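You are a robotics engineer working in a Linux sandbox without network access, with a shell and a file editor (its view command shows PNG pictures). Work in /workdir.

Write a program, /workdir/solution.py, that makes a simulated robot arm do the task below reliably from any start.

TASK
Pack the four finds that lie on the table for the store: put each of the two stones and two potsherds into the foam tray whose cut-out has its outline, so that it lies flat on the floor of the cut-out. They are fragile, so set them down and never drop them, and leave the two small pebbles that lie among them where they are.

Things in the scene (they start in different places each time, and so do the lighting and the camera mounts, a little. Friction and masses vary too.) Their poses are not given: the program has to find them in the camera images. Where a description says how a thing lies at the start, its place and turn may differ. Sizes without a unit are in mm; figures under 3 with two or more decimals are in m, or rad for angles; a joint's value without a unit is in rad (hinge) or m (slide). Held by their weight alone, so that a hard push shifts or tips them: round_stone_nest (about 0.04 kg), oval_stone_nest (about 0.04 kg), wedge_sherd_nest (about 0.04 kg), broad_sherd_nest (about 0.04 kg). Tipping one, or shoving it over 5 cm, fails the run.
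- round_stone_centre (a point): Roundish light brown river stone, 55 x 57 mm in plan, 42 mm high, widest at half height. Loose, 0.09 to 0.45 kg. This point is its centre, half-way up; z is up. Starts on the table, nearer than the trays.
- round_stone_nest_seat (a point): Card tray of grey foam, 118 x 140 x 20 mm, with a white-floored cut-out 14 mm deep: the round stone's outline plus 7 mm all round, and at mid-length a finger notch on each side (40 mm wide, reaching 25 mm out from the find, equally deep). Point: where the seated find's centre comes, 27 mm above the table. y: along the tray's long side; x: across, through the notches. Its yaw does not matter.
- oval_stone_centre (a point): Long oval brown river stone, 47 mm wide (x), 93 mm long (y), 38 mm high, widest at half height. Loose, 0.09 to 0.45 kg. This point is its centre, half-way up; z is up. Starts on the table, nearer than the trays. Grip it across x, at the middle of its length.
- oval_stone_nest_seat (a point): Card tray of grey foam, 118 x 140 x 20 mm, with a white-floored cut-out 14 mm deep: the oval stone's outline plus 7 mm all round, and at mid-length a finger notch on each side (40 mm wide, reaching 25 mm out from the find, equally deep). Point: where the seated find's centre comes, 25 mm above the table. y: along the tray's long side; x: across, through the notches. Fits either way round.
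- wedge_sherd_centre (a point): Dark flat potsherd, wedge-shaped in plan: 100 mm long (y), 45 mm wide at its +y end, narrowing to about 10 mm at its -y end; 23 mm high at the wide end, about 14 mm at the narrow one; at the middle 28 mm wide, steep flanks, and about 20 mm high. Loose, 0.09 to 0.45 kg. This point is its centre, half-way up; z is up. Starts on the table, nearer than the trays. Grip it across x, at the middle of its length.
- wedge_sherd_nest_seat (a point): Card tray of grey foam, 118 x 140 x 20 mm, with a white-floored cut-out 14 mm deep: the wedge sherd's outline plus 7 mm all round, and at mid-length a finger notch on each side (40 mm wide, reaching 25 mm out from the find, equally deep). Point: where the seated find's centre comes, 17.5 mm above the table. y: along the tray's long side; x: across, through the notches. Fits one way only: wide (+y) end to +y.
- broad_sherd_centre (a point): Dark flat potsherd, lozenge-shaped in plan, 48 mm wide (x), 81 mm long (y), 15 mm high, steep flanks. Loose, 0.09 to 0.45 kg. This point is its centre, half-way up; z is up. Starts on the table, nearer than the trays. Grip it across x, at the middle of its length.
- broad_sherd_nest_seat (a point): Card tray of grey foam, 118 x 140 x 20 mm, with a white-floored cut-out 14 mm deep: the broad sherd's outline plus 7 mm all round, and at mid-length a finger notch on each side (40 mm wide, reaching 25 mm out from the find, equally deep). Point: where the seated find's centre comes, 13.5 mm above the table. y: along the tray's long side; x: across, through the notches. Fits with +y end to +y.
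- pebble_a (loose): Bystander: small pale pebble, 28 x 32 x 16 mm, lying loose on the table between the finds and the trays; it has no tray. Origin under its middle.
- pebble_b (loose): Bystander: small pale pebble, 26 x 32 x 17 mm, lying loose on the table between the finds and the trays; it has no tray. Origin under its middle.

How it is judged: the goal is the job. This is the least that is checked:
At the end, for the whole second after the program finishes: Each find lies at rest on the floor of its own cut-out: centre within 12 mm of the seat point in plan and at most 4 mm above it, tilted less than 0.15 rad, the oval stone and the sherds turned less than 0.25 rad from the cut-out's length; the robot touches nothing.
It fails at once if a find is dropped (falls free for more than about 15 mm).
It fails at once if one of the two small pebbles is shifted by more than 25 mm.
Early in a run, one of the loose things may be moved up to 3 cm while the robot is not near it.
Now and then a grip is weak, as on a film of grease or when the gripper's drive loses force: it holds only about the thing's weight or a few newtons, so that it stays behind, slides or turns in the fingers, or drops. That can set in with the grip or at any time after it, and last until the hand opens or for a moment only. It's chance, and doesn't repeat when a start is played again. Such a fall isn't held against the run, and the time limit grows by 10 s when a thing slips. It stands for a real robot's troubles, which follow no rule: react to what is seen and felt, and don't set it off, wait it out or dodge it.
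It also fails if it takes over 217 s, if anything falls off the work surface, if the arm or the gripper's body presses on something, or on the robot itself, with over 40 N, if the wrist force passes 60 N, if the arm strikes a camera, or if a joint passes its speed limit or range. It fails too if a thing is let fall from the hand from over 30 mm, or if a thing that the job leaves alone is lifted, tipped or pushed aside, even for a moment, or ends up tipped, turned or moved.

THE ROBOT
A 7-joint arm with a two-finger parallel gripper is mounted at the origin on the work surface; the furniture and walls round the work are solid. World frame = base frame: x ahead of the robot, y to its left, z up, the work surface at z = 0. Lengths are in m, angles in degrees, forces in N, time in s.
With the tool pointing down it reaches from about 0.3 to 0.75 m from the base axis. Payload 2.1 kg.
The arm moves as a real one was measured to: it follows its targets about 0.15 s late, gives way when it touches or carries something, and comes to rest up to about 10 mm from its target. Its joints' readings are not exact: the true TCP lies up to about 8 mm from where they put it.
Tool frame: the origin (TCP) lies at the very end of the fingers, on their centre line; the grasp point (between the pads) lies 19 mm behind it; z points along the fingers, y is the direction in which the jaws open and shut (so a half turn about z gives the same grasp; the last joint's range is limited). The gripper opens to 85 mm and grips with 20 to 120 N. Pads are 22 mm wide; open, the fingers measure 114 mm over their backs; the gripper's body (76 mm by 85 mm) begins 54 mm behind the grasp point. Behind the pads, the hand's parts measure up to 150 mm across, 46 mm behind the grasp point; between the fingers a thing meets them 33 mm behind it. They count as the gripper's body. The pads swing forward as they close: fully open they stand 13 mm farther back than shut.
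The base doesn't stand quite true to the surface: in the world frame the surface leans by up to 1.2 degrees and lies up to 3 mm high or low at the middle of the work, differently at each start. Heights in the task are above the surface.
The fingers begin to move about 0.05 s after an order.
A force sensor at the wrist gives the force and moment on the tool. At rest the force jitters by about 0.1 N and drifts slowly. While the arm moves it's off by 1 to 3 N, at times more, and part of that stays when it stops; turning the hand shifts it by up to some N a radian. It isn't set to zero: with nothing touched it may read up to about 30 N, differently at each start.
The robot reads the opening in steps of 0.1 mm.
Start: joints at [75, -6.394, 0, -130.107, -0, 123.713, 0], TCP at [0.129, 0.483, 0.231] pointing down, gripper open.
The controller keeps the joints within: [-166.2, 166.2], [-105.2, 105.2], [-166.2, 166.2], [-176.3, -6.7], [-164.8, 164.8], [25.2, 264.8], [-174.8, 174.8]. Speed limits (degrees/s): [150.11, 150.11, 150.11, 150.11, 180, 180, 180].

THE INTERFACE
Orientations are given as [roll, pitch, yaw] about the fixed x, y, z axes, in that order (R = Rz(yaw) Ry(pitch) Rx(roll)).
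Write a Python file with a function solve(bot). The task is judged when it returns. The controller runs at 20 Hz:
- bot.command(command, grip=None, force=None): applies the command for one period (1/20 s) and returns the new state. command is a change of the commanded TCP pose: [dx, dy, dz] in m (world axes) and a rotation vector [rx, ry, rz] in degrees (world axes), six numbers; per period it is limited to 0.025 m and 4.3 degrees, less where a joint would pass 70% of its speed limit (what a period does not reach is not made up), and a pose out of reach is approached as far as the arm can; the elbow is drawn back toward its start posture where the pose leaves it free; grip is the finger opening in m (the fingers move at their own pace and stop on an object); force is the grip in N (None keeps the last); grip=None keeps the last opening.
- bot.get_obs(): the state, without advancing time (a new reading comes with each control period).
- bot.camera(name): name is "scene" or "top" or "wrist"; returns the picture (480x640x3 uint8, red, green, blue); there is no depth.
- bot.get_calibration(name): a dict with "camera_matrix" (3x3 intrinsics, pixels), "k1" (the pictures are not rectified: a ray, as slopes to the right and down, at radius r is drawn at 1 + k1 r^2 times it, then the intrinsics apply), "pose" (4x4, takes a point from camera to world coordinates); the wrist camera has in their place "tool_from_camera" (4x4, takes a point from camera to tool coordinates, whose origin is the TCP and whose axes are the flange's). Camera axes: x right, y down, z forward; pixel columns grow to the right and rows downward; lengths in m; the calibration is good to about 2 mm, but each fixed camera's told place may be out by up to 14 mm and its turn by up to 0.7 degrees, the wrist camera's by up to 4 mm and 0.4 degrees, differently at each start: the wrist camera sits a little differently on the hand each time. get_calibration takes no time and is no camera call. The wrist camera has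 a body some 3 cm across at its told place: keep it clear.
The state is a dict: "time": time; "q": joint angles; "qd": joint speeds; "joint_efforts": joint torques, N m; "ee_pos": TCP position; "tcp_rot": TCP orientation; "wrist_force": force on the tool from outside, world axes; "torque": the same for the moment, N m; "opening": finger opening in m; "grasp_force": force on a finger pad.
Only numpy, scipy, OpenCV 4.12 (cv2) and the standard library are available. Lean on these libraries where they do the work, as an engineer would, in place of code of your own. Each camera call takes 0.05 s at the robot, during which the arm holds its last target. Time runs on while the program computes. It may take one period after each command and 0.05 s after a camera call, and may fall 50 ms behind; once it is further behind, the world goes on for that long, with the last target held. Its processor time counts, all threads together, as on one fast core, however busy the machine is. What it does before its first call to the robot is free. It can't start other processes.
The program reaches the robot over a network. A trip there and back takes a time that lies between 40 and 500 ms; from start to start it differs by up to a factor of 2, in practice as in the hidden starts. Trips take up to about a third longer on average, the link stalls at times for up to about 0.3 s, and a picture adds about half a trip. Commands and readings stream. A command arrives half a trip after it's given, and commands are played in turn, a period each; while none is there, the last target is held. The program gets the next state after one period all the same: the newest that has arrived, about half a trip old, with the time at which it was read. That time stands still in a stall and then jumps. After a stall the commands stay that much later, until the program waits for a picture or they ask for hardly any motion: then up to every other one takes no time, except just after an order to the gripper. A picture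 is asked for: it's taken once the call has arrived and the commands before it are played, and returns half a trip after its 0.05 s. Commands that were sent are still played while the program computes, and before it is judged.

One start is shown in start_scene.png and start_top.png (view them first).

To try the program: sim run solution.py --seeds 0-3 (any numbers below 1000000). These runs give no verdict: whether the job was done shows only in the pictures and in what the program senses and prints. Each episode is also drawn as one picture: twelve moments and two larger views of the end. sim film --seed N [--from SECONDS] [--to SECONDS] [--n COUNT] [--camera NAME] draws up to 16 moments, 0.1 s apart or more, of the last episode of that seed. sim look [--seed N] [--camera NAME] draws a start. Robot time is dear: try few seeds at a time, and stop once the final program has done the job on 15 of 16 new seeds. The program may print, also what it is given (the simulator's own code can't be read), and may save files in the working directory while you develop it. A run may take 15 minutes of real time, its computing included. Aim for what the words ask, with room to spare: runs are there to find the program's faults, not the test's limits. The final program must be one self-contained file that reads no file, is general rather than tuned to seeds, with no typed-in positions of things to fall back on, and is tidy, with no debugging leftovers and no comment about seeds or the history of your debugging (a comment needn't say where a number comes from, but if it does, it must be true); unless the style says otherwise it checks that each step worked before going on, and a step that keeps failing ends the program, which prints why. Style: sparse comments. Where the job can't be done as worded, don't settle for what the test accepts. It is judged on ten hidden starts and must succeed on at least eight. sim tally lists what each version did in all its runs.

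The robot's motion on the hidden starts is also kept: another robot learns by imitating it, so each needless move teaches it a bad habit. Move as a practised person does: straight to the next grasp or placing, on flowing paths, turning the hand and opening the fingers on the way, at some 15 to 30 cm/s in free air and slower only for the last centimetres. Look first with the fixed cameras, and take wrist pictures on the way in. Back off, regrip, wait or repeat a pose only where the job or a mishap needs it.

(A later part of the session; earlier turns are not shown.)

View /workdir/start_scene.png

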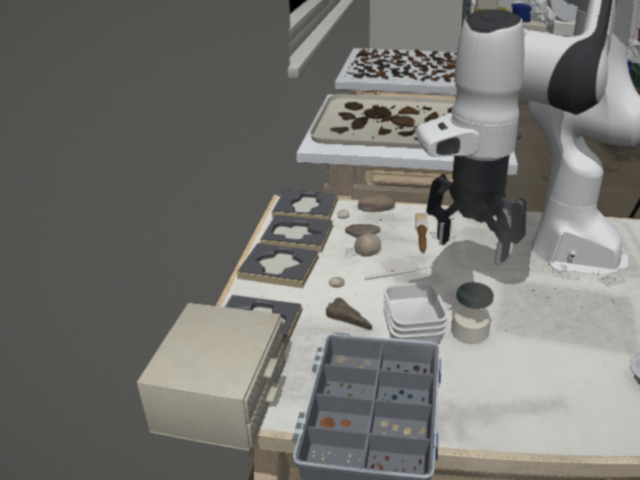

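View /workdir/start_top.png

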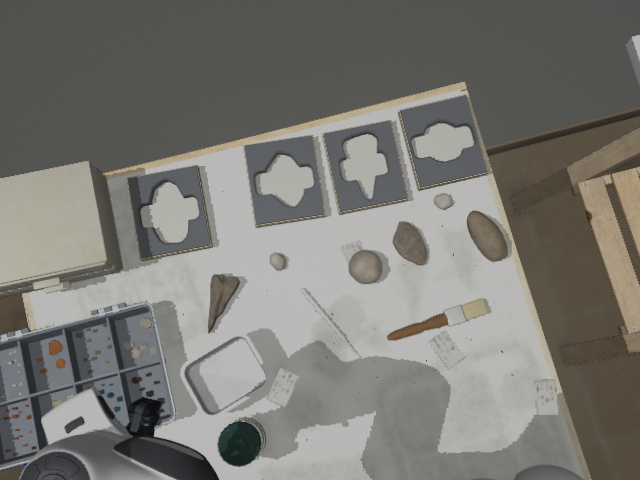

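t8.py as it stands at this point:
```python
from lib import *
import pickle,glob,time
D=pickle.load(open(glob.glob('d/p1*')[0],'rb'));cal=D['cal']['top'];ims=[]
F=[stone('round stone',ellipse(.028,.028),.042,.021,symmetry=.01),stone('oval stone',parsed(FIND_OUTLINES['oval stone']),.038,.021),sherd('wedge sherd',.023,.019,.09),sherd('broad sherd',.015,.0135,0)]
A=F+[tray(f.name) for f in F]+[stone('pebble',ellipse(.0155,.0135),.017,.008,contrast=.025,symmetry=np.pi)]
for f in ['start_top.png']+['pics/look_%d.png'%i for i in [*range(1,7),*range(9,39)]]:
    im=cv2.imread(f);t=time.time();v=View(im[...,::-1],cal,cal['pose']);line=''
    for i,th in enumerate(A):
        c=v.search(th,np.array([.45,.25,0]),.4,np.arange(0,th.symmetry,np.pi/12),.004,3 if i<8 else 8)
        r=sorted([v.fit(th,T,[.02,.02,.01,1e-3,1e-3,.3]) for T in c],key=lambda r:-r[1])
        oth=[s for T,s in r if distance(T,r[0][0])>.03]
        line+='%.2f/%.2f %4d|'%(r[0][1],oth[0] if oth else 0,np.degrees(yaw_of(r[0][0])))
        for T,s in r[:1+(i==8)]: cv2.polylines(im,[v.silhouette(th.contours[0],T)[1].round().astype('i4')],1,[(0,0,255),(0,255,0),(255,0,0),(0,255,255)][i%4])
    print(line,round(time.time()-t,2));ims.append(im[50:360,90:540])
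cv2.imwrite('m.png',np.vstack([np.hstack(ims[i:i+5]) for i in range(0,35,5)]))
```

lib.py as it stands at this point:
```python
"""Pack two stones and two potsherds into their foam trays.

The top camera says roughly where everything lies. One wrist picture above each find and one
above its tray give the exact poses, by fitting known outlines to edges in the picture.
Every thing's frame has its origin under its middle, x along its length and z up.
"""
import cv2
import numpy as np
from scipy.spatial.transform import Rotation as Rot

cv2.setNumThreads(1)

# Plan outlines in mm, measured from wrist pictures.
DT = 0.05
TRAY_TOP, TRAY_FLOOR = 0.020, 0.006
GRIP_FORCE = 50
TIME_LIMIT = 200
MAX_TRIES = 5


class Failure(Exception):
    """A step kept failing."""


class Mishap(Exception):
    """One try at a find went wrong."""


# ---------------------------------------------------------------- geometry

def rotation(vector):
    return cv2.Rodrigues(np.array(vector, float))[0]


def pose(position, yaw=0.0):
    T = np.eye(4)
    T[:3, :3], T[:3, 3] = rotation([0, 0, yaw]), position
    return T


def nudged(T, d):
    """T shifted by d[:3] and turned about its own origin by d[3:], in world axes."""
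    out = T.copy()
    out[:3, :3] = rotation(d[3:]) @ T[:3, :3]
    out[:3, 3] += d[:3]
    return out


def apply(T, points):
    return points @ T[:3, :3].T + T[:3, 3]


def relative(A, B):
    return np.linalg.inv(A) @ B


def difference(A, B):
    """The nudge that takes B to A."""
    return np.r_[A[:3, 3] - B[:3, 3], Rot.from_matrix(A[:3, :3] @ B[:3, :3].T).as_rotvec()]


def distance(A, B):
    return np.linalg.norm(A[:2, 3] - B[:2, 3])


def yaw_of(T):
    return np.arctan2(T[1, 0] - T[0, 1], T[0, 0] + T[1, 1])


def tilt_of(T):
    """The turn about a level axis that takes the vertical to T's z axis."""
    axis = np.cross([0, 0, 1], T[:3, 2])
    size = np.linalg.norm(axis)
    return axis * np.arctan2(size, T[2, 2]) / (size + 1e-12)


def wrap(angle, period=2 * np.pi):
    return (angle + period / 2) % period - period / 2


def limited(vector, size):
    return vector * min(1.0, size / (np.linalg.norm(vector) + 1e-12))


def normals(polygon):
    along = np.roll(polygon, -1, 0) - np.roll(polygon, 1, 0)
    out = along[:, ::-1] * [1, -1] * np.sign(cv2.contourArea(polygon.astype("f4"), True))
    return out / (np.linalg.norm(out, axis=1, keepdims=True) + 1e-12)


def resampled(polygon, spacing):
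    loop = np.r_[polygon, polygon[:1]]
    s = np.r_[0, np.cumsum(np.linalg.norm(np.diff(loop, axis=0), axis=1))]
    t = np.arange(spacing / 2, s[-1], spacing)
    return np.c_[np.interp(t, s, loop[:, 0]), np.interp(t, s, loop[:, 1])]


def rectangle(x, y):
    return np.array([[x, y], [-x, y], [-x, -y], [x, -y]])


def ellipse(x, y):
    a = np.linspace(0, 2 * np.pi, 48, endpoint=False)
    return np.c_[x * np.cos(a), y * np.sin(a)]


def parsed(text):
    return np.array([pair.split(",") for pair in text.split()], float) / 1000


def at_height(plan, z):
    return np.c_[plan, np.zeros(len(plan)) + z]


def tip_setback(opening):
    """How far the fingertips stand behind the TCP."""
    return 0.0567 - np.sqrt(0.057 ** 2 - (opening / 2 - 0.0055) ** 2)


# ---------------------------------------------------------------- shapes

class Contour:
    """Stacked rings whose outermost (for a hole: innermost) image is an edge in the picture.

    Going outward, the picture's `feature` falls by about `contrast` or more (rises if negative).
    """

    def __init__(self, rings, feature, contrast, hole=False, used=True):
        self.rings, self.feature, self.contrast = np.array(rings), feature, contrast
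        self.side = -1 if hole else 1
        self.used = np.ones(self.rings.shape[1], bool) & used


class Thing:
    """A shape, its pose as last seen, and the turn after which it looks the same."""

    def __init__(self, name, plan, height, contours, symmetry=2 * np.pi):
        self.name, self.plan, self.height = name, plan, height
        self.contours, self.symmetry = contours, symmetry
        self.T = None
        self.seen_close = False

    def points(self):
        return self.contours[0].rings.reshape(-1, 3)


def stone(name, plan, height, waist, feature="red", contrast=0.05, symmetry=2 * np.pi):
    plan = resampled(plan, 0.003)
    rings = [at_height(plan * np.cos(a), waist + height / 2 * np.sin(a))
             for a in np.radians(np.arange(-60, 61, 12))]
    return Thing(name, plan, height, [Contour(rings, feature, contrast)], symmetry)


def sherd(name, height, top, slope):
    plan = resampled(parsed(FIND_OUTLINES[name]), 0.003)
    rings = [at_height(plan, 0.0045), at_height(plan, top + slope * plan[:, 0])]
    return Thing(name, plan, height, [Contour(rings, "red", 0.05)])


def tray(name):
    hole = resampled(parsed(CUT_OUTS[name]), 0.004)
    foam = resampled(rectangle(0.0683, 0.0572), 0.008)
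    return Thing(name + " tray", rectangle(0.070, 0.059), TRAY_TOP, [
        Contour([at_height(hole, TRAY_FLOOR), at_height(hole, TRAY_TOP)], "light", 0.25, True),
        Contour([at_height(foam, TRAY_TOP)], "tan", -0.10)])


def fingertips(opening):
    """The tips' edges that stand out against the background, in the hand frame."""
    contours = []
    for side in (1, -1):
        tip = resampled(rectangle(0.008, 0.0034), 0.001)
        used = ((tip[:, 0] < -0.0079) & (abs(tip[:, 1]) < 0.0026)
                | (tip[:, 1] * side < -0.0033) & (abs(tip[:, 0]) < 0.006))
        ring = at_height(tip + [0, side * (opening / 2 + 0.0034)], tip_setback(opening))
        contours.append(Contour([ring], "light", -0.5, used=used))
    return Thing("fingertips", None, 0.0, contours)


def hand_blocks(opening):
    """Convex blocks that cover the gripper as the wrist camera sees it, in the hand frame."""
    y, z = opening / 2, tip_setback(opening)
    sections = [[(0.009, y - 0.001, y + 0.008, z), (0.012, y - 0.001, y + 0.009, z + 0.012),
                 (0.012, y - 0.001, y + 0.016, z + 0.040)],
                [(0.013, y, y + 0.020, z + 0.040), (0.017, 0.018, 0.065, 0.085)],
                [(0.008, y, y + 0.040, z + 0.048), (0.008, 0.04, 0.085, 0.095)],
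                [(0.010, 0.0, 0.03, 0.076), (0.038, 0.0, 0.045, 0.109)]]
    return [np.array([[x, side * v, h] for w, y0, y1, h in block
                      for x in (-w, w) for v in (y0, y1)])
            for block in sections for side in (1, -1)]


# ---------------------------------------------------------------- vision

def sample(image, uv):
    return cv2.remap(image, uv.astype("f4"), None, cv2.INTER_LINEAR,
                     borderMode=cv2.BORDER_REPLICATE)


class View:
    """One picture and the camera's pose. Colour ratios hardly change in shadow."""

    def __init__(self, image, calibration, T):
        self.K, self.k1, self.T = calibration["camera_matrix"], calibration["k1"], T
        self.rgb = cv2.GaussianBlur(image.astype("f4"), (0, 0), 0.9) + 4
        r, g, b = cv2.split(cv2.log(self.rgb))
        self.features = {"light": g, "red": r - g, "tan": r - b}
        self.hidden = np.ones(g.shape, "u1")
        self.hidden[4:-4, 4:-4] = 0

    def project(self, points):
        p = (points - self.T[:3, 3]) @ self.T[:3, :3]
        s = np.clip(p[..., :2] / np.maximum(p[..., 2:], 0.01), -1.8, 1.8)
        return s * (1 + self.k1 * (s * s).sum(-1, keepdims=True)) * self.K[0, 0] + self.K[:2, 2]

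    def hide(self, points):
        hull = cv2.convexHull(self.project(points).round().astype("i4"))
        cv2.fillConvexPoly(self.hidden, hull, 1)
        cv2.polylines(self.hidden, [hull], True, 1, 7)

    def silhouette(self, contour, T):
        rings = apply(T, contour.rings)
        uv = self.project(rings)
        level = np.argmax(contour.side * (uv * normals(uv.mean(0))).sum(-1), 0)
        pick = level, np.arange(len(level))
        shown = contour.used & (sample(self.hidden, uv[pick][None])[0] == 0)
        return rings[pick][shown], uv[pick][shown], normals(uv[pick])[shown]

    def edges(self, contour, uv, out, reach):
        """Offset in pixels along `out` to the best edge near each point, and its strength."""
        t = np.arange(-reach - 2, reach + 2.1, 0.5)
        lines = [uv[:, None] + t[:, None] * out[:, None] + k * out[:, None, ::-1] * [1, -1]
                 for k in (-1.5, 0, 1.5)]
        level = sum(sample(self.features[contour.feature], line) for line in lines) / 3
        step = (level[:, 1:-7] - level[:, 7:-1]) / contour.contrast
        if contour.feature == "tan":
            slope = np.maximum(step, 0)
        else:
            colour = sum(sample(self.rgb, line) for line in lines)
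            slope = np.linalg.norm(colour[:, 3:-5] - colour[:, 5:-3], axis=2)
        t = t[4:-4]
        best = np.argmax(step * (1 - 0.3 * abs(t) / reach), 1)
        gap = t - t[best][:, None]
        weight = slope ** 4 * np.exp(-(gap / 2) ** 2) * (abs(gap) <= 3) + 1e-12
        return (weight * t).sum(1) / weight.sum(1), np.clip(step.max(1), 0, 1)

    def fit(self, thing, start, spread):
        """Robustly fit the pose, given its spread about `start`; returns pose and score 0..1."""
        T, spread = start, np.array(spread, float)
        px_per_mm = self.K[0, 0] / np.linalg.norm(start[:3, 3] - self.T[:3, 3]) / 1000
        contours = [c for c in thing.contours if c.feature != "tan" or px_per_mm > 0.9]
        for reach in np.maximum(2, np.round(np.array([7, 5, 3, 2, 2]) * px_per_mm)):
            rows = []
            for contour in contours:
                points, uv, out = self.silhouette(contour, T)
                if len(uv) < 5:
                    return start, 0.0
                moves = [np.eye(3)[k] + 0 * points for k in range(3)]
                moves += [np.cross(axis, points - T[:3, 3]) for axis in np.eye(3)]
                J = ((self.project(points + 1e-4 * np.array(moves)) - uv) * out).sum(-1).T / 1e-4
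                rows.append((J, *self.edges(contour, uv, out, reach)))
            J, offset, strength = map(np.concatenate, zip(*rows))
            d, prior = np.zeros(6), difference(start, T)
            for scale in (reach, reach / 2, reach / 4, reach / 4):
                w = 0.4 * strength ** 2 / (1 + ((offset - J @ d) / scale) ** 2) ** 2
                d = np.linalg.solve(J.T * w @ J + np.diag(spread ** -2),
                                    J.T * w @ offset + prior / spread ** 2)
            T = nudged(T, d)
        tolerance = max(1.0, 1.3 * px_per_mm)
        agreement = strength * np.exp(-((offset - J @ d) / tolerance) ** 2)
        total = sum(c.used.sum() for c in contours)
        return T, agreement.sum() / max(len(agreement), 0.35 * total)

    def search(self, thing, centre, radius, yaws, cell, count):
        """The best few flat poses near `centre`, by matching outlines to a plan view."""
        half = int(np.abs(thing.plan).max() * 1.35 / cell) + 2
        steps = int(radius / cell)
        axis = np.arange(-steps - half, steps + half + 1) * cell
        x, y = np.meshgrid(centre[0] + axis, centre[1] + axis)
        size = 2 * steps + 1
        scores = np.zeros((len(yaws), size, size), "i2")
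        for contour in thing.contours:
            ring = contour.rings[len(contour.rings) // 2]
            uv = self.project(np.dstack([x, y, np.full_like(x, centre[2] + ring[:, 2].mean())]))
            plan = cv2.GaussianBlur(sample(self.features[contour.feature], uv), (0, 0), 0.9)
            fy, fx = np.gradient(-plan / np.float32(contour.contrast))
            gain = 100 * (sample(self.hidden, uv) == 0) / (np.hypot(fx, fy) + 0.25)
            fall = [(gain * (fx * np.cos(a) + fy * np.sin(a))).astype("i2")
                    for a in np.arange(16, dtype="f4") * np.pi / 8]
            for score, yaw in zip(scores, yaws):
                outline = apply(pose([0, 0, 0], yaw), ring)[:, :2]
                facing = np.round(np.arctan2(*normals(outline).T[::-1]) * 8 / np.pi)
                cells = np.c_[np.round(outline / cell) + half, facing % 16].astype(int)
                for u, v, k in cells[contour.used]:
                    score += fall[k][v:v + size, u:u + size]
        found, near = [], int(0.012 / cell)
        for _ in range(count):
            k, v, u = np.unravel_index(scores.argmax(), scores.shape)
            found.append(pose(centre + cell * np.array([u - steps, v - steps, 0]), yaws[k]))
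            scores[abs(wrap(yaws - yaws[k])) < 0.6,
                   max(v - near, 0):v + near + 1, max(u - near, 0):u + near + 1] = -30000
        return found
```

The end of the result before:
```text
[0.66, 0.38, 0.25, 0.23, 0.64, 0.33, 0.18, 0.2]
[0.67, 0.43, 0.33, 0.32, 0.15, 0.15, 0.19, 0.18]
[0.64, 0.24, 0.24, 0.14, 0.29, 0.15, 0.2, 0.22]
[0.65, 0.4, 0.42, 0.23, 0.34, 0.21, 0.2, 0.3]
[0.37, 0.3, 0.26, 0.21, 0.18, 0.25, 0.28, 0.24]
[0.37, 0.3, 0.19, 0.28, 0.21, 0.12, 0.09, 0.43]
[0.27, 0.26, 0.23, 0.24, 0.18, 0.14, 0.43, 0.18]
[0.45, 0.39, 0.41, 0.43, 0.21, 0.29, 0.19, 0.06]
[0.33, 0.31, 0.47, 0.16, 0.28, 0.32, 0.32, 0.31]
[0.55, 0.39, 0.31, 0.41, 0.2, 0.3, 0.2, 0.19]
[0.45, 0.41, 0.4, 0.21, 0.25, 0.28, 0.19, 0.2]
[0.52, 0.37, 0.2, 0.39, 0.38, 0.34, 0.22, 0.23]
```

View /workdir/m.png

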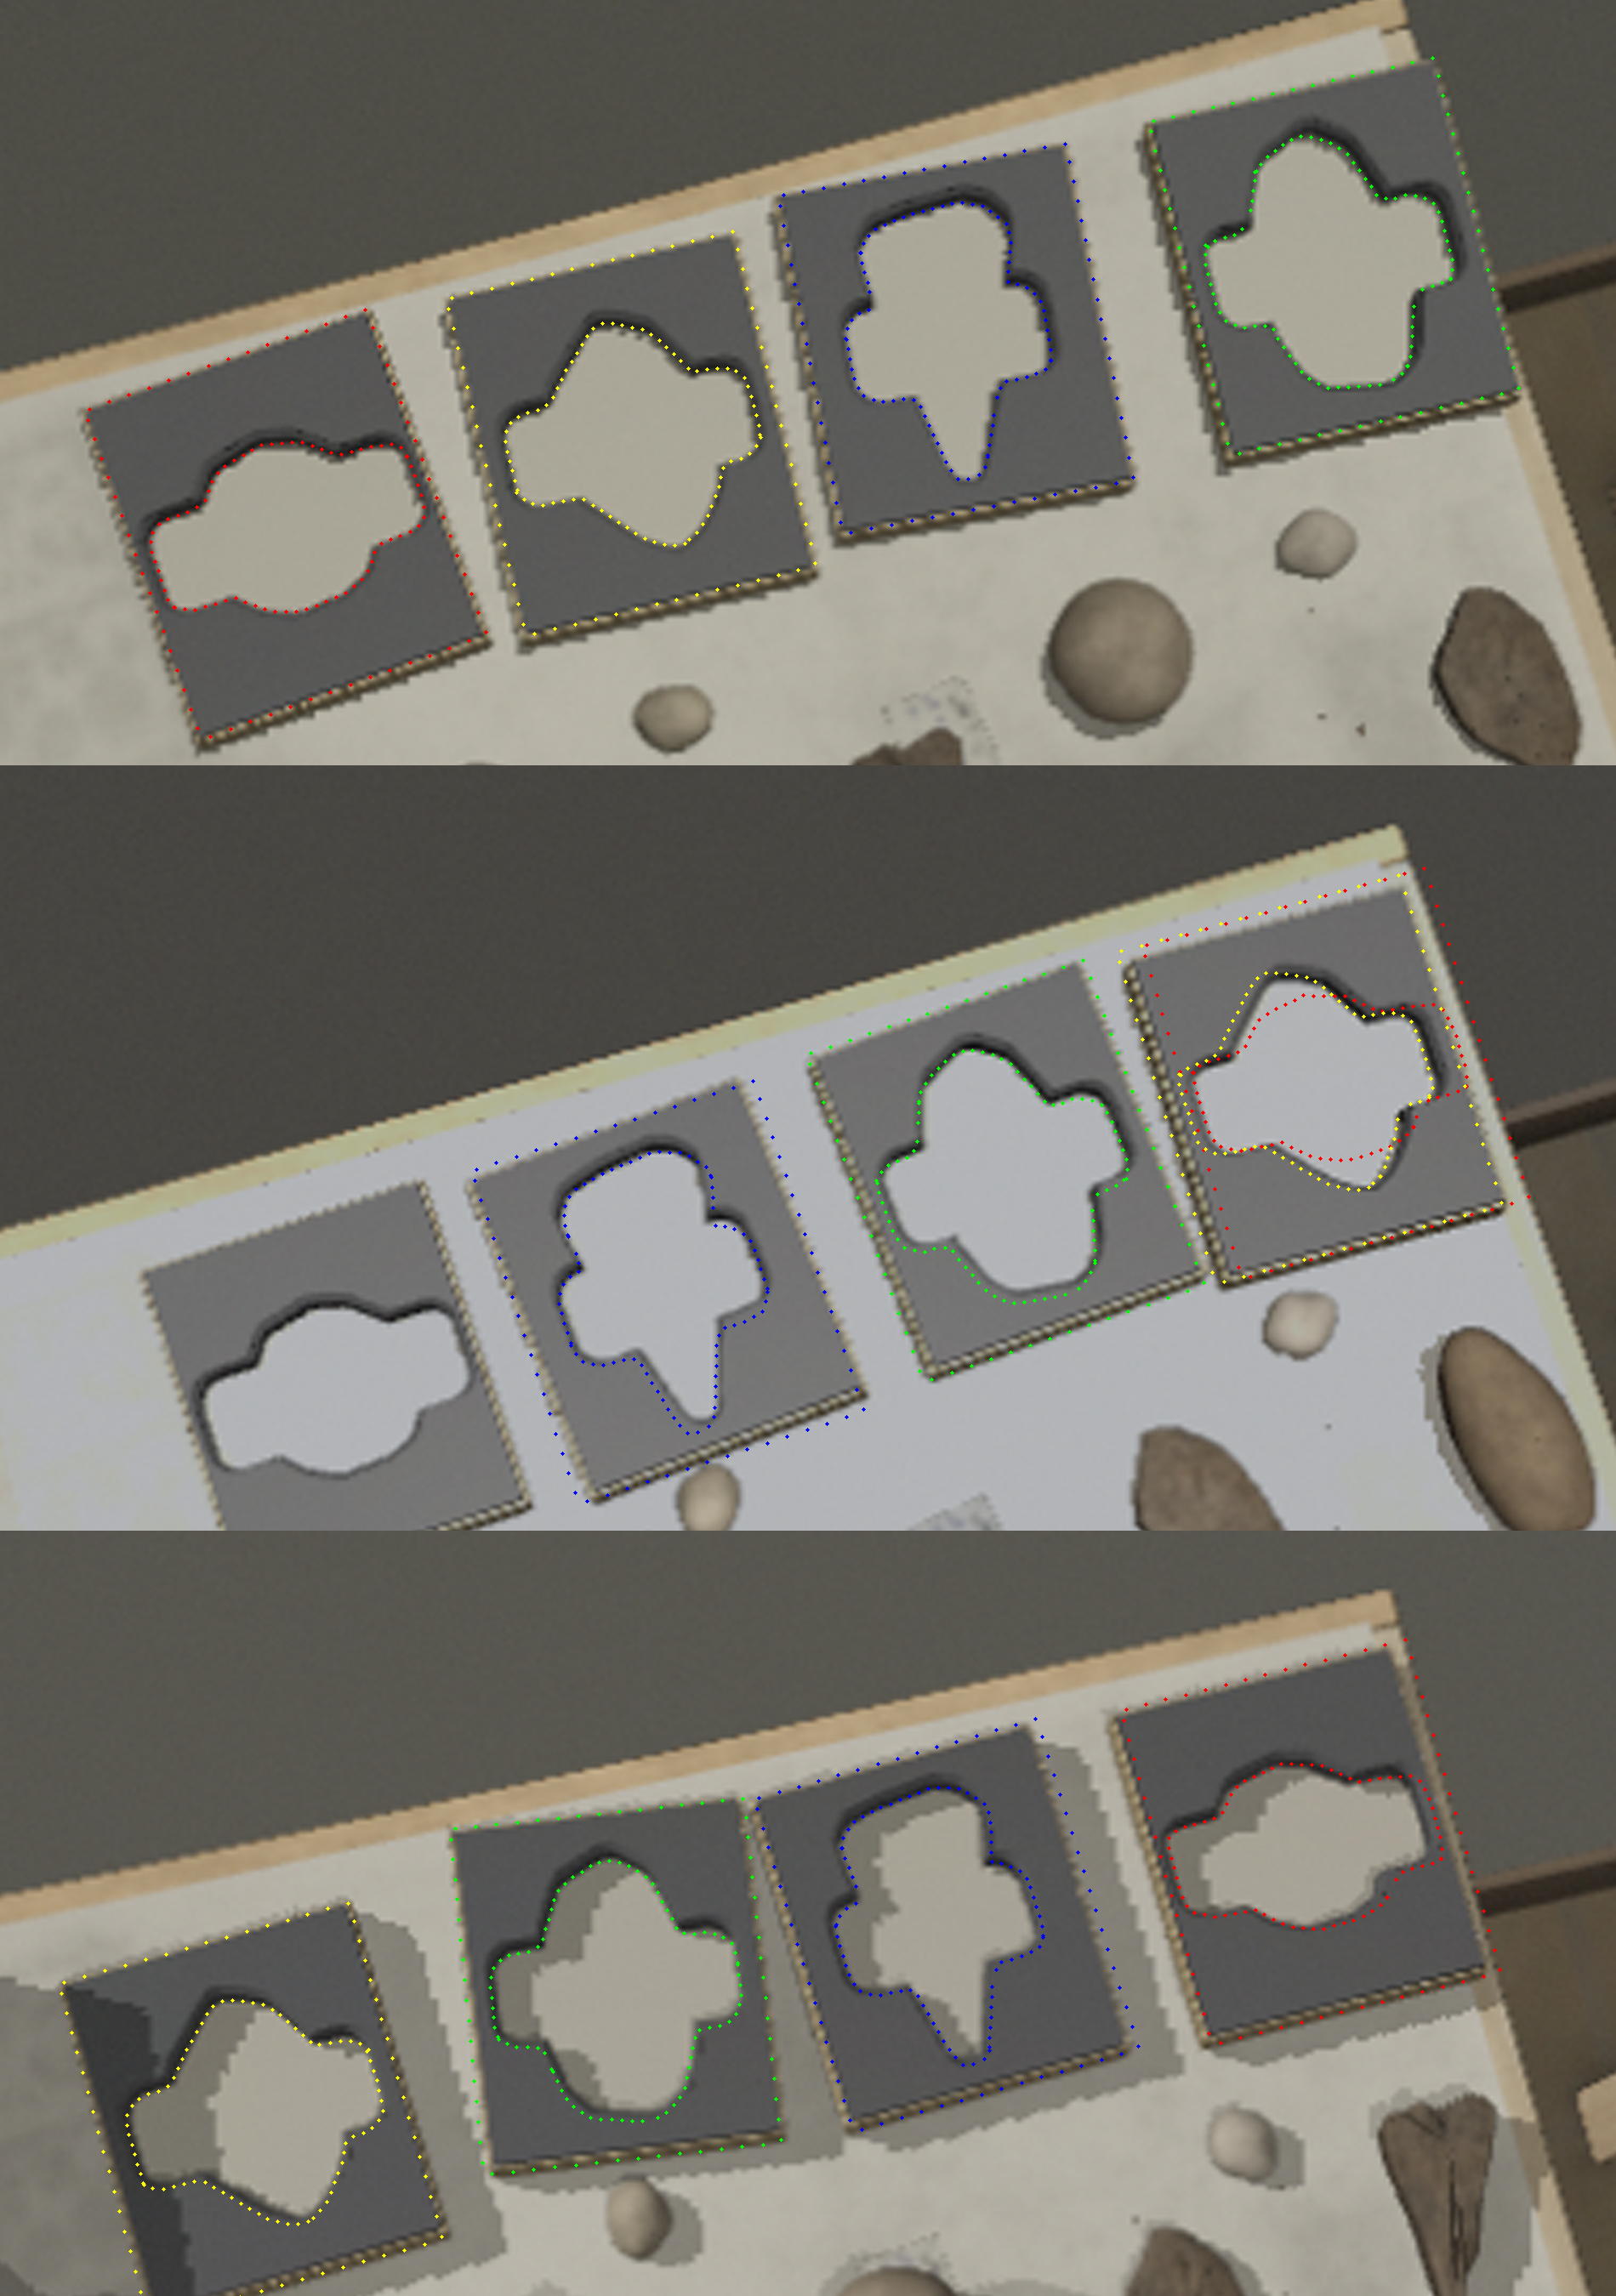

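```bash
cd /workdir; sed -i 's/\[.02,.02,.01,1e-3,1e-3,.3\]/[.03,.03,.05,1e-3,1e-3,.3]/' t8.py; sed -i "s/np.degrees(yaw_of(r\[0\]\[0\])))/r[0][0][2,3]*1e3)/" t8.py; python3 t8.py
```

```text
0.73/0.34   -8|0.93/0.53   -7|0.93/0.44    1|0.98/0.65    0|0.92/0.46  -49|0.94/0.37  -31|0.88/0.35  -48|0.59/0.46  -31|0.55/0.44    1| 0.69
0.84/0.34   -3|0.87/0.50   28|0.87/0.45   30|0.97/0.58    0|0.97/0.42  -43|0.96/0.55  -42|0.95/0.31  -45|0.96/0.55  -43|0.53/0.46   -4| 0.63
0.84/0.35   -6|0.89/0.55  -13|0.90/0.43  -20|0.98/0.60  -15|0.45/0.44    0|0.83/0.00  -88|0.77/0.32  -82|0.82/0.52  -78|0.60/0.55    2| 0.63
0.82/0.33    1|0.93/0.49  -14|0.92/0.47  -15|0.98/0.61  -34|0.43/0.43  -14|0.98/0.33  -52|0.95/0.23  -51|0.93/0.55  -52|0.55/0.39    0| 0.78
0.83/0.31   -9|0.90/0.53    3|0.88/0.43    5|0.97/0.60  -13|0.36/0.00  -19|0.94/0.00  -42|0.96/0.39  -48|0.51/0.00  -40|0.46/0.44   -1| 0.67
0.85/0.31  -21|0.91/0.50  -31|0.88/0.42  -14|0.96/0.56  -34|0.45/0.37    4|0.41/0.26  -26|0.27/0.26    1|0.49/0.00   -7|0.94/0.55   -4| 0.64
0.80/0.32   -7|0.95/0.48  -11|0.86/0.47  -15|0.97/0.60  -22|0.41/0.38    8|0.96/0.47  -69|0.95/0.43  -67|0.93/0.51  -74|0.61/0.49    3| 0.66
0.87/0.31    0|0.89/0.00   -6|0.86/0.42   -3|0.96/0.62  -39|0.41/0.33   17|0.97/0.00  -71|0.95/0.23  -51|0.50/0.00   -7|0.54/0.42    1| 0.67
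0.86/0.29  -20|0.96/0.54  -12|0.95/0.48    0|0.93/0.61   -5|0.91/0.36  -61|0.94/0.42  -49|0.90/0.28  -52|0.94/0.57  -51|0.62/0.43    0| 0.65
0.78/0.34  -15|0.92/0.00  -15|0.88/0.43  -13|0.98/0.61  -38|0.43/0.41    5|0.96/0.33  -66|0.95/0.29  -74|0.48/0.00   -3|0.54/0.40    1| 0.7
0.75/0.30   -9|0.89/0.45   25|0.89/0.39    0|0.96/0.61  -15|0.92/0.40  -40|0.92/0.00  -22|0.96/0.30  -39|0.97/0.53  -46|0.53/0.47   -2| 0.66
0.77/0.32    7|0.95/0.52    2|0.94/0.45   11|0.98/0.59   -9|0.87/0.48  -59|0.95/0.51  -48|0.96/0.27  -46|0.90/0.53  -58|0.50/0.45    9| 0.63
0.81/0.33   -6|0.95/0.00    1|0.90/0.40   17|0.98/0.62    1|0.42/0.34   24|0.95/0.00  -48|0.93/0.32  -51|0.52/0.00  -45|0.81/0.56   -6| 0.59
0.90/0.32  -22|0.92/0.49  -14|0.95/0.41  -17|0.98/0.61  -28|0.40/0.31   10|0.96/0.00  -72|0.96/0.33  -74|0.53/0.00  -15|0.54/0.42   -2| 0.7
0.86/0.31    6|0.94/0.50   19|0.88/0.46   18|0.97/0.63    6|0.50/0.25  -45|0.94/0.47  -30|0.94/0.27  -40|0.93/0.52  -47|0.87/0.53   -1| 0.6
0.87/0.33  -23|0.84/0.00   10|0.91/0.47  -23|0.97/0.56  -43|0.42/0.41    7|0.97/0.34  -72|0.95/0.30  -75|0.94/0.41  -78|0.48/0.46    3| 0.69
0.83/0.33  -13|0.88/0.47  -10|0.88/0.40  -26|0.97/0.65  -36|0.44/0.37    8|0.98/0.29  -68|0.92/0.27  -74|0.54/0.00  -63|0.58/0.47    0| 0.62
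0.87/0.26  -20|0.81/0.00   -7|0.84/0.46    2|0.80/0.59  -18|0.75/0.37  -52|0.82/0.33  -47|0.89/0.38  -54|0.51/0.38  -38|0.57/0.45    3| 0.64
0.72/0.35  -12|0.84/0.50   12|0.87/0.43    5|0.98/0.60  -20|0.34/0.31  -39|0.95/0.36  -84|0.89/0.27  -85|0.92/0.51  -73|0.54/0.41   -2| 0.73
0.87/0.32  -13|0.91/0.48  -24|0.90/0.40  -14|0.97/0.61  -28|0.46/0.31    4|0.34/0.30   -1|0.92/0.32  -78|0.48/0.34  -12|0.91/0.54   -8| 0.72
0.80/0.36  -27|0.88/0.47  -12|0.95/0.48  -15|0.97/0.59  -30|0.45/0.31  -26|0.89/0.40  -57|0.94/0.38  -74|0.79/0.49  -48|0.57/0.56   -1| 0.67
0.87/0.27    8|0.97/0.00    8|0.90/0.41    8|0.96/0.59   -5|0.33/0.00    4|0.93/0.00  -41|0.94/0.24  -52|0.50/0.00    3|0.45/0.41    0| 0.71
0.73/0.23  -25|0.88/0.51  -18|0.83/0.51  -12|0.93/0.59  -31|0.92/0.22  -76|0.87/0.20  -73|0.92/0.28  -45|0.90/0.51  -69|0.60/0.46    3| 0.56
0.68/0.31  -18|0.93/0.44  -20|0.90/0.43  -20|0.96/0.59  -27|0.93/0.44  -73|0.95/0.36  -60|0.96/0.26  -66|0.96/0.52  -71|0.54/0.43   -2| 0.57
0.89/0.34   -8|0.87/0.00   -1|0.87/0.46    1|0.93/0.59  -29|0.44/0.31   10|0.95/0.00  -83|0.88/0.41  -76|0.50/0.00  -16|0.54/0.41    2| 0.62
0.66/0.33   -6|0.93/0.21   -1|0.96/0.40    1|0.97/0.59   -6|0.90/0.42  -71|0.95/0.25  -62|0.94/0.19  -66|0.90/0.54  -61|0.49/0.45   -2| 0.59
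0.89/0.31  -29|0.87/0.45    5|0.95/0.42  -17|0.97/0.66  -35|0.43/0.33   17|0.97/0.00  -57|0.98/0.33  -58|0.51/0.00  -53|0.49/0.40   -1| 0.75
0.76/0.30  -17|0.96/0.52  -34|0.92/0.48  -23|0.93/0.55   -5|0.43/0.31   34|0.88/0.35  -83|0.82/0.27  -81|0.88/0.45  -95|0.53/0.44   -2| 0.62
0.81/0.34    0|0.90/0.00  -19|0.89/0.48    4|0.97/0.62  -15|0.29/0.28  -14|0.93/0.29  -71|0.35/0.31   19|0.47/0.00  -14|0.85/0.54   -6| 0.65
0.82/0.32  -22|0.87/0.49    7|0.92/0.49   -7|0.97/0.63  -25|0.94/0.41  -71|0.95/0.34  -44|0.96/0.23  -65|0.97/0.54  -62|0.48/0.41    9| 0.61
0.56/0.23   -2|0.92/0.00  -22|0.89/0.42   -8|0.94/0.62  -17|0.39/0.33  -17|0.91/0.00  -64|0.91/0.24  -76|0.92/0.41  -77|0.52/0.42   -2| 0.72
0.80/0.29    8|0.88/0.50   14|0.90/0.44    4|0.97/0.62   -2|0.36/0.00   20|0.34/0.24   23|0.95/0.28  -47|0.51/0.17    0|0.89/0.44    0| 0.62
0.53/0.32    5|0.91/0.51  -12|0.86/0.46  -12|0.91/0.62  -23|0.93/0.45  -61|0.93/0.35  -56|0.92/0.29  -59|0.50/0.00  -47|0.88/0.55   -1| 0.74
0.85/0.34  -16|0.90/0.50    4|0.90/0.42    0|0.97/0.64  -17|0.29/0.17  -22|0.41/0.33  -34|0.95/0.36  -70|0.49/0.34  -13|0.52/0.47    0| 0.6
0.88/0.31   -4|0.95/0.50  -12|0.88/0.47    2|0.98/0.60  -23|0.43/0.37    8|0.96/0.52  -62|0.95/0.33  -65|0.92/0.38  -68|0.53/0.42    1| 0.68
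0.79/0.35    9|0.88/0.52   22|0.87/0.46   21|0.98/0.63  -17|0.43/0.42   18|0.96/0.49  -53|0.93/0.20  -59|0.92/0.54  -59|0.54/0.47   -2| 0.78
0.90/0.35  -26|0.89/0.49  -19|0.86/0.43    1|0.98/0.60  -31|0.91/0.33  -48|0.97/0.31  -50|0.94/0.29  -67|0.50/0.33   -4|0.53/0.43    0| 0.84
```

```bash
cd /workdir; python3 - <<'E'
s=open('body.txt').read()
s=s.replace('[c for c in thing.contours if c.feature != "tan" or px_per_mm > 0.9]','thing.contours if px_per_mm > 0.9 else thing.contours[:1]')
s=s.replace('''            ring = contour.rings[len(contour.rings) // 2]
            uv = self.project(np.dstack([x, y, np.full_like(x, centre[2] + ring[:, 2].mean())]))
''','''            z = centre[2] + contour.rings[..., 2].mean()
            uv = self.project(np.dstack([x, y, np.full_like(x, z)]))
''')
s=s.replace('''(gain * (fx * np.cos(a) + fy * np.sin(a))).astype("i2")''','''np.maximum(gain * (fx * np.cos(a) + fy * np.sin(a)), 0).astype("i2")''')
s=s.replace('''                outline = apply(pose([0, 0, 0], yaw), ring)[:, :2]
''','''                rays = self.silhouette(contour, pose(centre, yaw))[0] - eye
                outline = (eye + rays * (z - eye[2]) / rays[:, 2:] - centre)[:, :2]
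''').replace("size = 2 * steps + 1","size, eye = 2 * steps + 1, self.T[:3, 3]").replace("1.35 / cell) + 2","1.35 / cell) + 4")
s=s.replace("cells[contour.used]:","cells.clip(0, [2 * half, 2 * half, 15]):")
s=s.replace('''        shown = contour.used & (sample(self.hidden, uv[pick][None])[0] == 0)
        return rings[pick][shown], uv[pick][shown], normals(uv[pick])[shown]
''','''        return rings[pick], uv[pick], normals(uv[pick])
''').replace('''                if len(uv) < 5:
                    return start, 0.0
''','''                shown = contour.used & (sample(self.hidden, uv[None])[0] == 0)
''').replace('''                rows.append((J, *self.edges(contour, uv, out, reach)))
''','''                offset, strength = self.edges(contour, uv, out, reach)
                rows.append((J[shown], offset[shown], strength[shown]))
''')
open('body.txt','w').write(s)
s=open('t8.py').read()
s=s.replace("contrast=.025","feature='tan',contrast=.06").replace("3 if i<8 else 8","4 if i<8 else 6").replace("        r=sorted","""        if i==8: c=[T for T in v.search(th,np.mean(pts,0),.3,np.arange(0,3,.8),.003,20) if cv2.pointPolygonTest(cv2.convexHull(np.array(pts,'f4')[:,:2].copy()),tuple(T[:2,3]),True)>-.02][:6]
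        r=sorted""").replace("line=''","line='';pts=[]").replace("        oth=","        pts.append(r[0][0][:3,3]*[1,1,0]);r=[r[0]]+[x for x in r if distance(x[0],r[0][0])>.03]\n        oth=").replace("r[0][0][2,3]*1e3)","np.degrees(yaw_of(r[0][0])))")
open('t8.py','w').write(s)
E
cat head.txt tables.txt body.txt > lib.py; python3 t8.py
```

View /workdir/m.png

```text
0.73/0.34    0|0.93/0.53   29|0.93/0.44  -15|0.98/0.65   20|0.92/0.48   12|0.94/0.37   10|0.88/0.35   10|0.94/0.59    8|0.73/0.69   92| 0.76
0.84/0.34    0|0.87/0.52   49|0.87/0.45   13|0.97/0.58   17|0.97/0.42   19|0.96/0.55   11|0.95/0.31    9|0.96/0.55   12|0.82/0.74   92| 0.72
0.84/0.35    0|0.89/0.55  -37|0.90/0.43   -5|0.98/0.60   24|0.85/0.44 -164|0.82/0.46   20|0.77/0.32   11|0.82/0.48   18|0.66/0.45    0| 0.77
0.82/0.33    0|0.93/0.50   39|0.92/0.42   40|0.98/0.61   39|0.95/0.44   11|0.98/0.51   14|0.95/0.23   11|0.93/0.55   16|0.60/0.49   91| 0.83
0.83/0.34    0|0.90/0.53  -18|0.88/0.43   42|0.97/0.60   37|0.95/0.41   20|0.94/0.00   15|0.96/0.28   22|0.95/0.51   19|0.65/0.47    0| 0.72
0.85/0.31    0|0.91/0.51   25|0.88/0.42    7|0.96/0.59   33|0.37/0.31   13|0.96/0.49   19|0.29/0.27 -165|0.49/0.41  109|0.72/0.53  139| 0.71
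0.80/0.32    0|0.95/0.50   20|0.86/0.42    5|0.97/0.60   25|0.94/0.38   13|0.96/0.48   18|0.95/0.26   15|0.93/0.51   13|0.64/0.51    0| 0.8
0.87/0.31    0|0.89/0.47   36|0.86/0.42    5|0.96/0.62   20|0.92/0.33   14|0.97/0.00   12|0.95/0.34   12|0.97/0.50   10|0.64/0.47   90| 0.76
0.86/0.29    0|0.96/0.54   -7|0.95/0.42   13|0.93/0.64   29|0.91/0.46    9|0.94/0.55   13|0.91/0.28    8|0.94/0.57   16|0.60/0.49   -1| 0.69
0.78/0.34    0|0.92/0.48   -8|0.88/0.43   14|0.98/0.66    6|0.96/0.45   17|0.96/0.33   17|0.95/0.30    9|0.95/0.49    9|0.60/0.46   43| 0.77
0.75/0.30    0|0.89/0.48   -3|0.89/0.44   24|0.96/0.61   25|0.92/0.40   12|0.92/0.49   19|0.96/0.30   10|0.97/0.53   12|0.68/0.64    0| 0.77
0.77/0.32    0|0.95/0.52   38|0.94/0.45   31|0.98/0.59   37|0.87/0.48   13|0.95/0.51   10|0.96/0.27   15|0.90/0.53   12|0.54/0.46   43| 0.77
0.81/0.33    0|0.95/0.51    3|0.90/0.40   29|0.98/0.62   29|0.95/0.34   15|0.95/0.00   13|0.93/0.33   13|0.53/0.00 -166|0.84/0.63   89| 0.77
0.90/0.32    0|0.92/0.50   45|0.95/0.41   28|0.98/0.61  -21|0.44/0.43 -169|0.96/0.00    8|0.96/0.30   11|0.91/0.53    8|0.82/0.74    0| 0.75
0.86/0.31    0|0.94/0.50    7|0.88/0.45   46|0.97/0.63  -29|0.94/0.50   19|0.94/0.48   15|0.94/0.26    9|0.93/0.52   12|0.84/0.71    1| 0.77
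0.87/0.33    0|0.84/0.47   -1|0.91/0.47    9|0.97/0.56   -6|0.94/0.41   11|0.97/0.49    5|0.95/0.30   10|0.94/0.41   14|0.68/0.00   46| 0.76
0.83/0.33    0|0.88/0.49    8|0.88/0.40    8|0.97/0.65   15|0.94/0.37    9|0.98/0.50   14|0.92/0.27   16|0.95/0.54   17|0.57/0.00   91| 0.75
0.87/0.26    0|0.81/0.00   66|0.84/0.46    1|0.80/0.59   57|0.75/0.37   16|0.82/0.33   16|0.89/0.39    9|0.51/0.46 -165|0.61/0.52    0| 0.9
0.72/0.35    0|0.84/0.51  -15|0.87/0.47   10|0.98/0.60   25|0.93/0.39   15|0.95/0.37   12|0.89/0.25    9|0.92/0.51   13|0.70/0.60    1| 0.85
0.87/0.32    0|0.91/0.48   33|0.90/0.40  -24|0.97/0.61   49|0.44/0.39  -91|0.97/0.51   11|0.93/0.26   13|0.93/0.48   15|0.86/0.66  137| 0.77
0.80/0.36    0|0.88/0.52   -3|0.95/0.48    5|0.97/0.59   18|0.92/0.44   13|0.89/0.46    6|0.94/0.42   15|0.79/0.49   16|0.68/0.00    0| 0.79
0.87/0.27    0|0.97/0.50  -11|0.90/0.42   38|0.96/0.59   -6|0.91/0.40    8|0.93/0.31   16|0.94/0.27    9|0.96/0.50   11|0.92/0.66   92| 1.0
0.73/0.35    0|0.88/0.51   38|0.83/0.51   51|0.93/0.59   14|0.92/0.50    8|0.87/0.55   13|0.92/0.32   11|0.90/0.52   15|0.68/0.54   44| 0.77
0.68/0.31    0|0.93/0.50   -6|0.90/0.51    1|0.96/0.59   -4|0.95/0.40   15|0.96/0.54    7|0.96/0.33    8|0.96/0.42   12|0.61/0.43   91| 0.81
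0.89/0.34    0|0.87/0.00   10|0.87/0.44   13|0.93/0.59   15|0.95/0.38   12|0.95/0.34    9|0.88/0.29   16|0.95/0.50   14|0.80/0.60   47| 0.8
0.66/0.33    0|0.93/0.21   49|0.95/0.46   36|0.97/0.59   23|0.90/0.38   16|0.95/0.48   21|0.94/0.24   24|0.91/0.54   16|0.39/0.00   91| 0.83
0.89/0.31    0|0.87/0.48    7|0.95/0.42   19|0.97/0.66   -6|0.95/0.40   10|0.97/0.48   17|0.98/0.33    9|0.95/0.52    7|0.62/0.42   44| 0.76
0.76/0.30    0|0.96/0.52   -8|0.92/0.48    4|0.93/0.55   35|0.84/0.43   13|0.88/0.50    7|0.82/0.27   10|0.88/0.48   10|0.60/0.52    0| 0.88
0.81/0.34    0|0.90/0.51   14|0.89/0.41   10|0.97/0.62   30|0.93/0.28   20|0.93/0.30   18|0.91/0.28   20|0.47/0.00  108|0.82/0.63   46| 0.89
0.82/0.32    0|0.87/0.50   48|0.92/0.47   -6|0.97/0.65  -23|0.94/0.40    9|0.95/0.34    9|0.96/0.37   10|0.97/0.54    8|0.61/0.48    1| 0.76
0.56/0.28    0|0.92/0.30   17|0.89/0.42   16|0.94/0.59  -19|0.92/0.43   11|0.91/0.51    8|0.91/0.32    7|0.92/0.50   11|0.59/0.00  136| 0.79
0.80/0.30    0|0.88/0.50    8|0.90/0.44   -6|0.97/0.62   43|0.96/0.42   17|0.98/0.35   13|0.95/0.35   17|0.97/0.51   12|0.96/0.76  138| 0.81
0.53/0.32    0|0.91/0.51   49|0.86/0.46   -5|0.91/0.62  -32|0.93/0.45    9|0.94/0.35   10|0.92/0.29    8|0.96/0.50   11|0.69/0.61  135| 0.79
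0.85/0.34    0|0.90/0.50   53|0.90/0.42   16|0.97/0.64   18|0.87/0.37   13|0.91/0.48    8|0.95/0.35    6|0.90/0.48   11|0.71/0.62   44| 0.84
0.88/0.31    0|0.95/0.50  -17|0.88/0.47   23|0.98/0.58   21|0.94/0.35   14|0.96/0.48    6|0.95/0.35    8|0.92/0.54    7|0.60/0.49  138| 0.94
0.79/0.35    0|0.88/0.52  -21|0.87/0.41  -26|0.98/0.63    7|0.93/0.43   11|0.96/0.49    5|0.93/0.31    4|0.92/0.54   12|0.77/0.62   45| 0.98
0.90/0.35    0|0.89/0.51    0|0.86/0.43   23|0.98/0.60   13|0.92/0.39   12|0.97/0.00   17|0.94/0.29   13|0.97/0.50   17|0.76/0.61   46| 0.76
```

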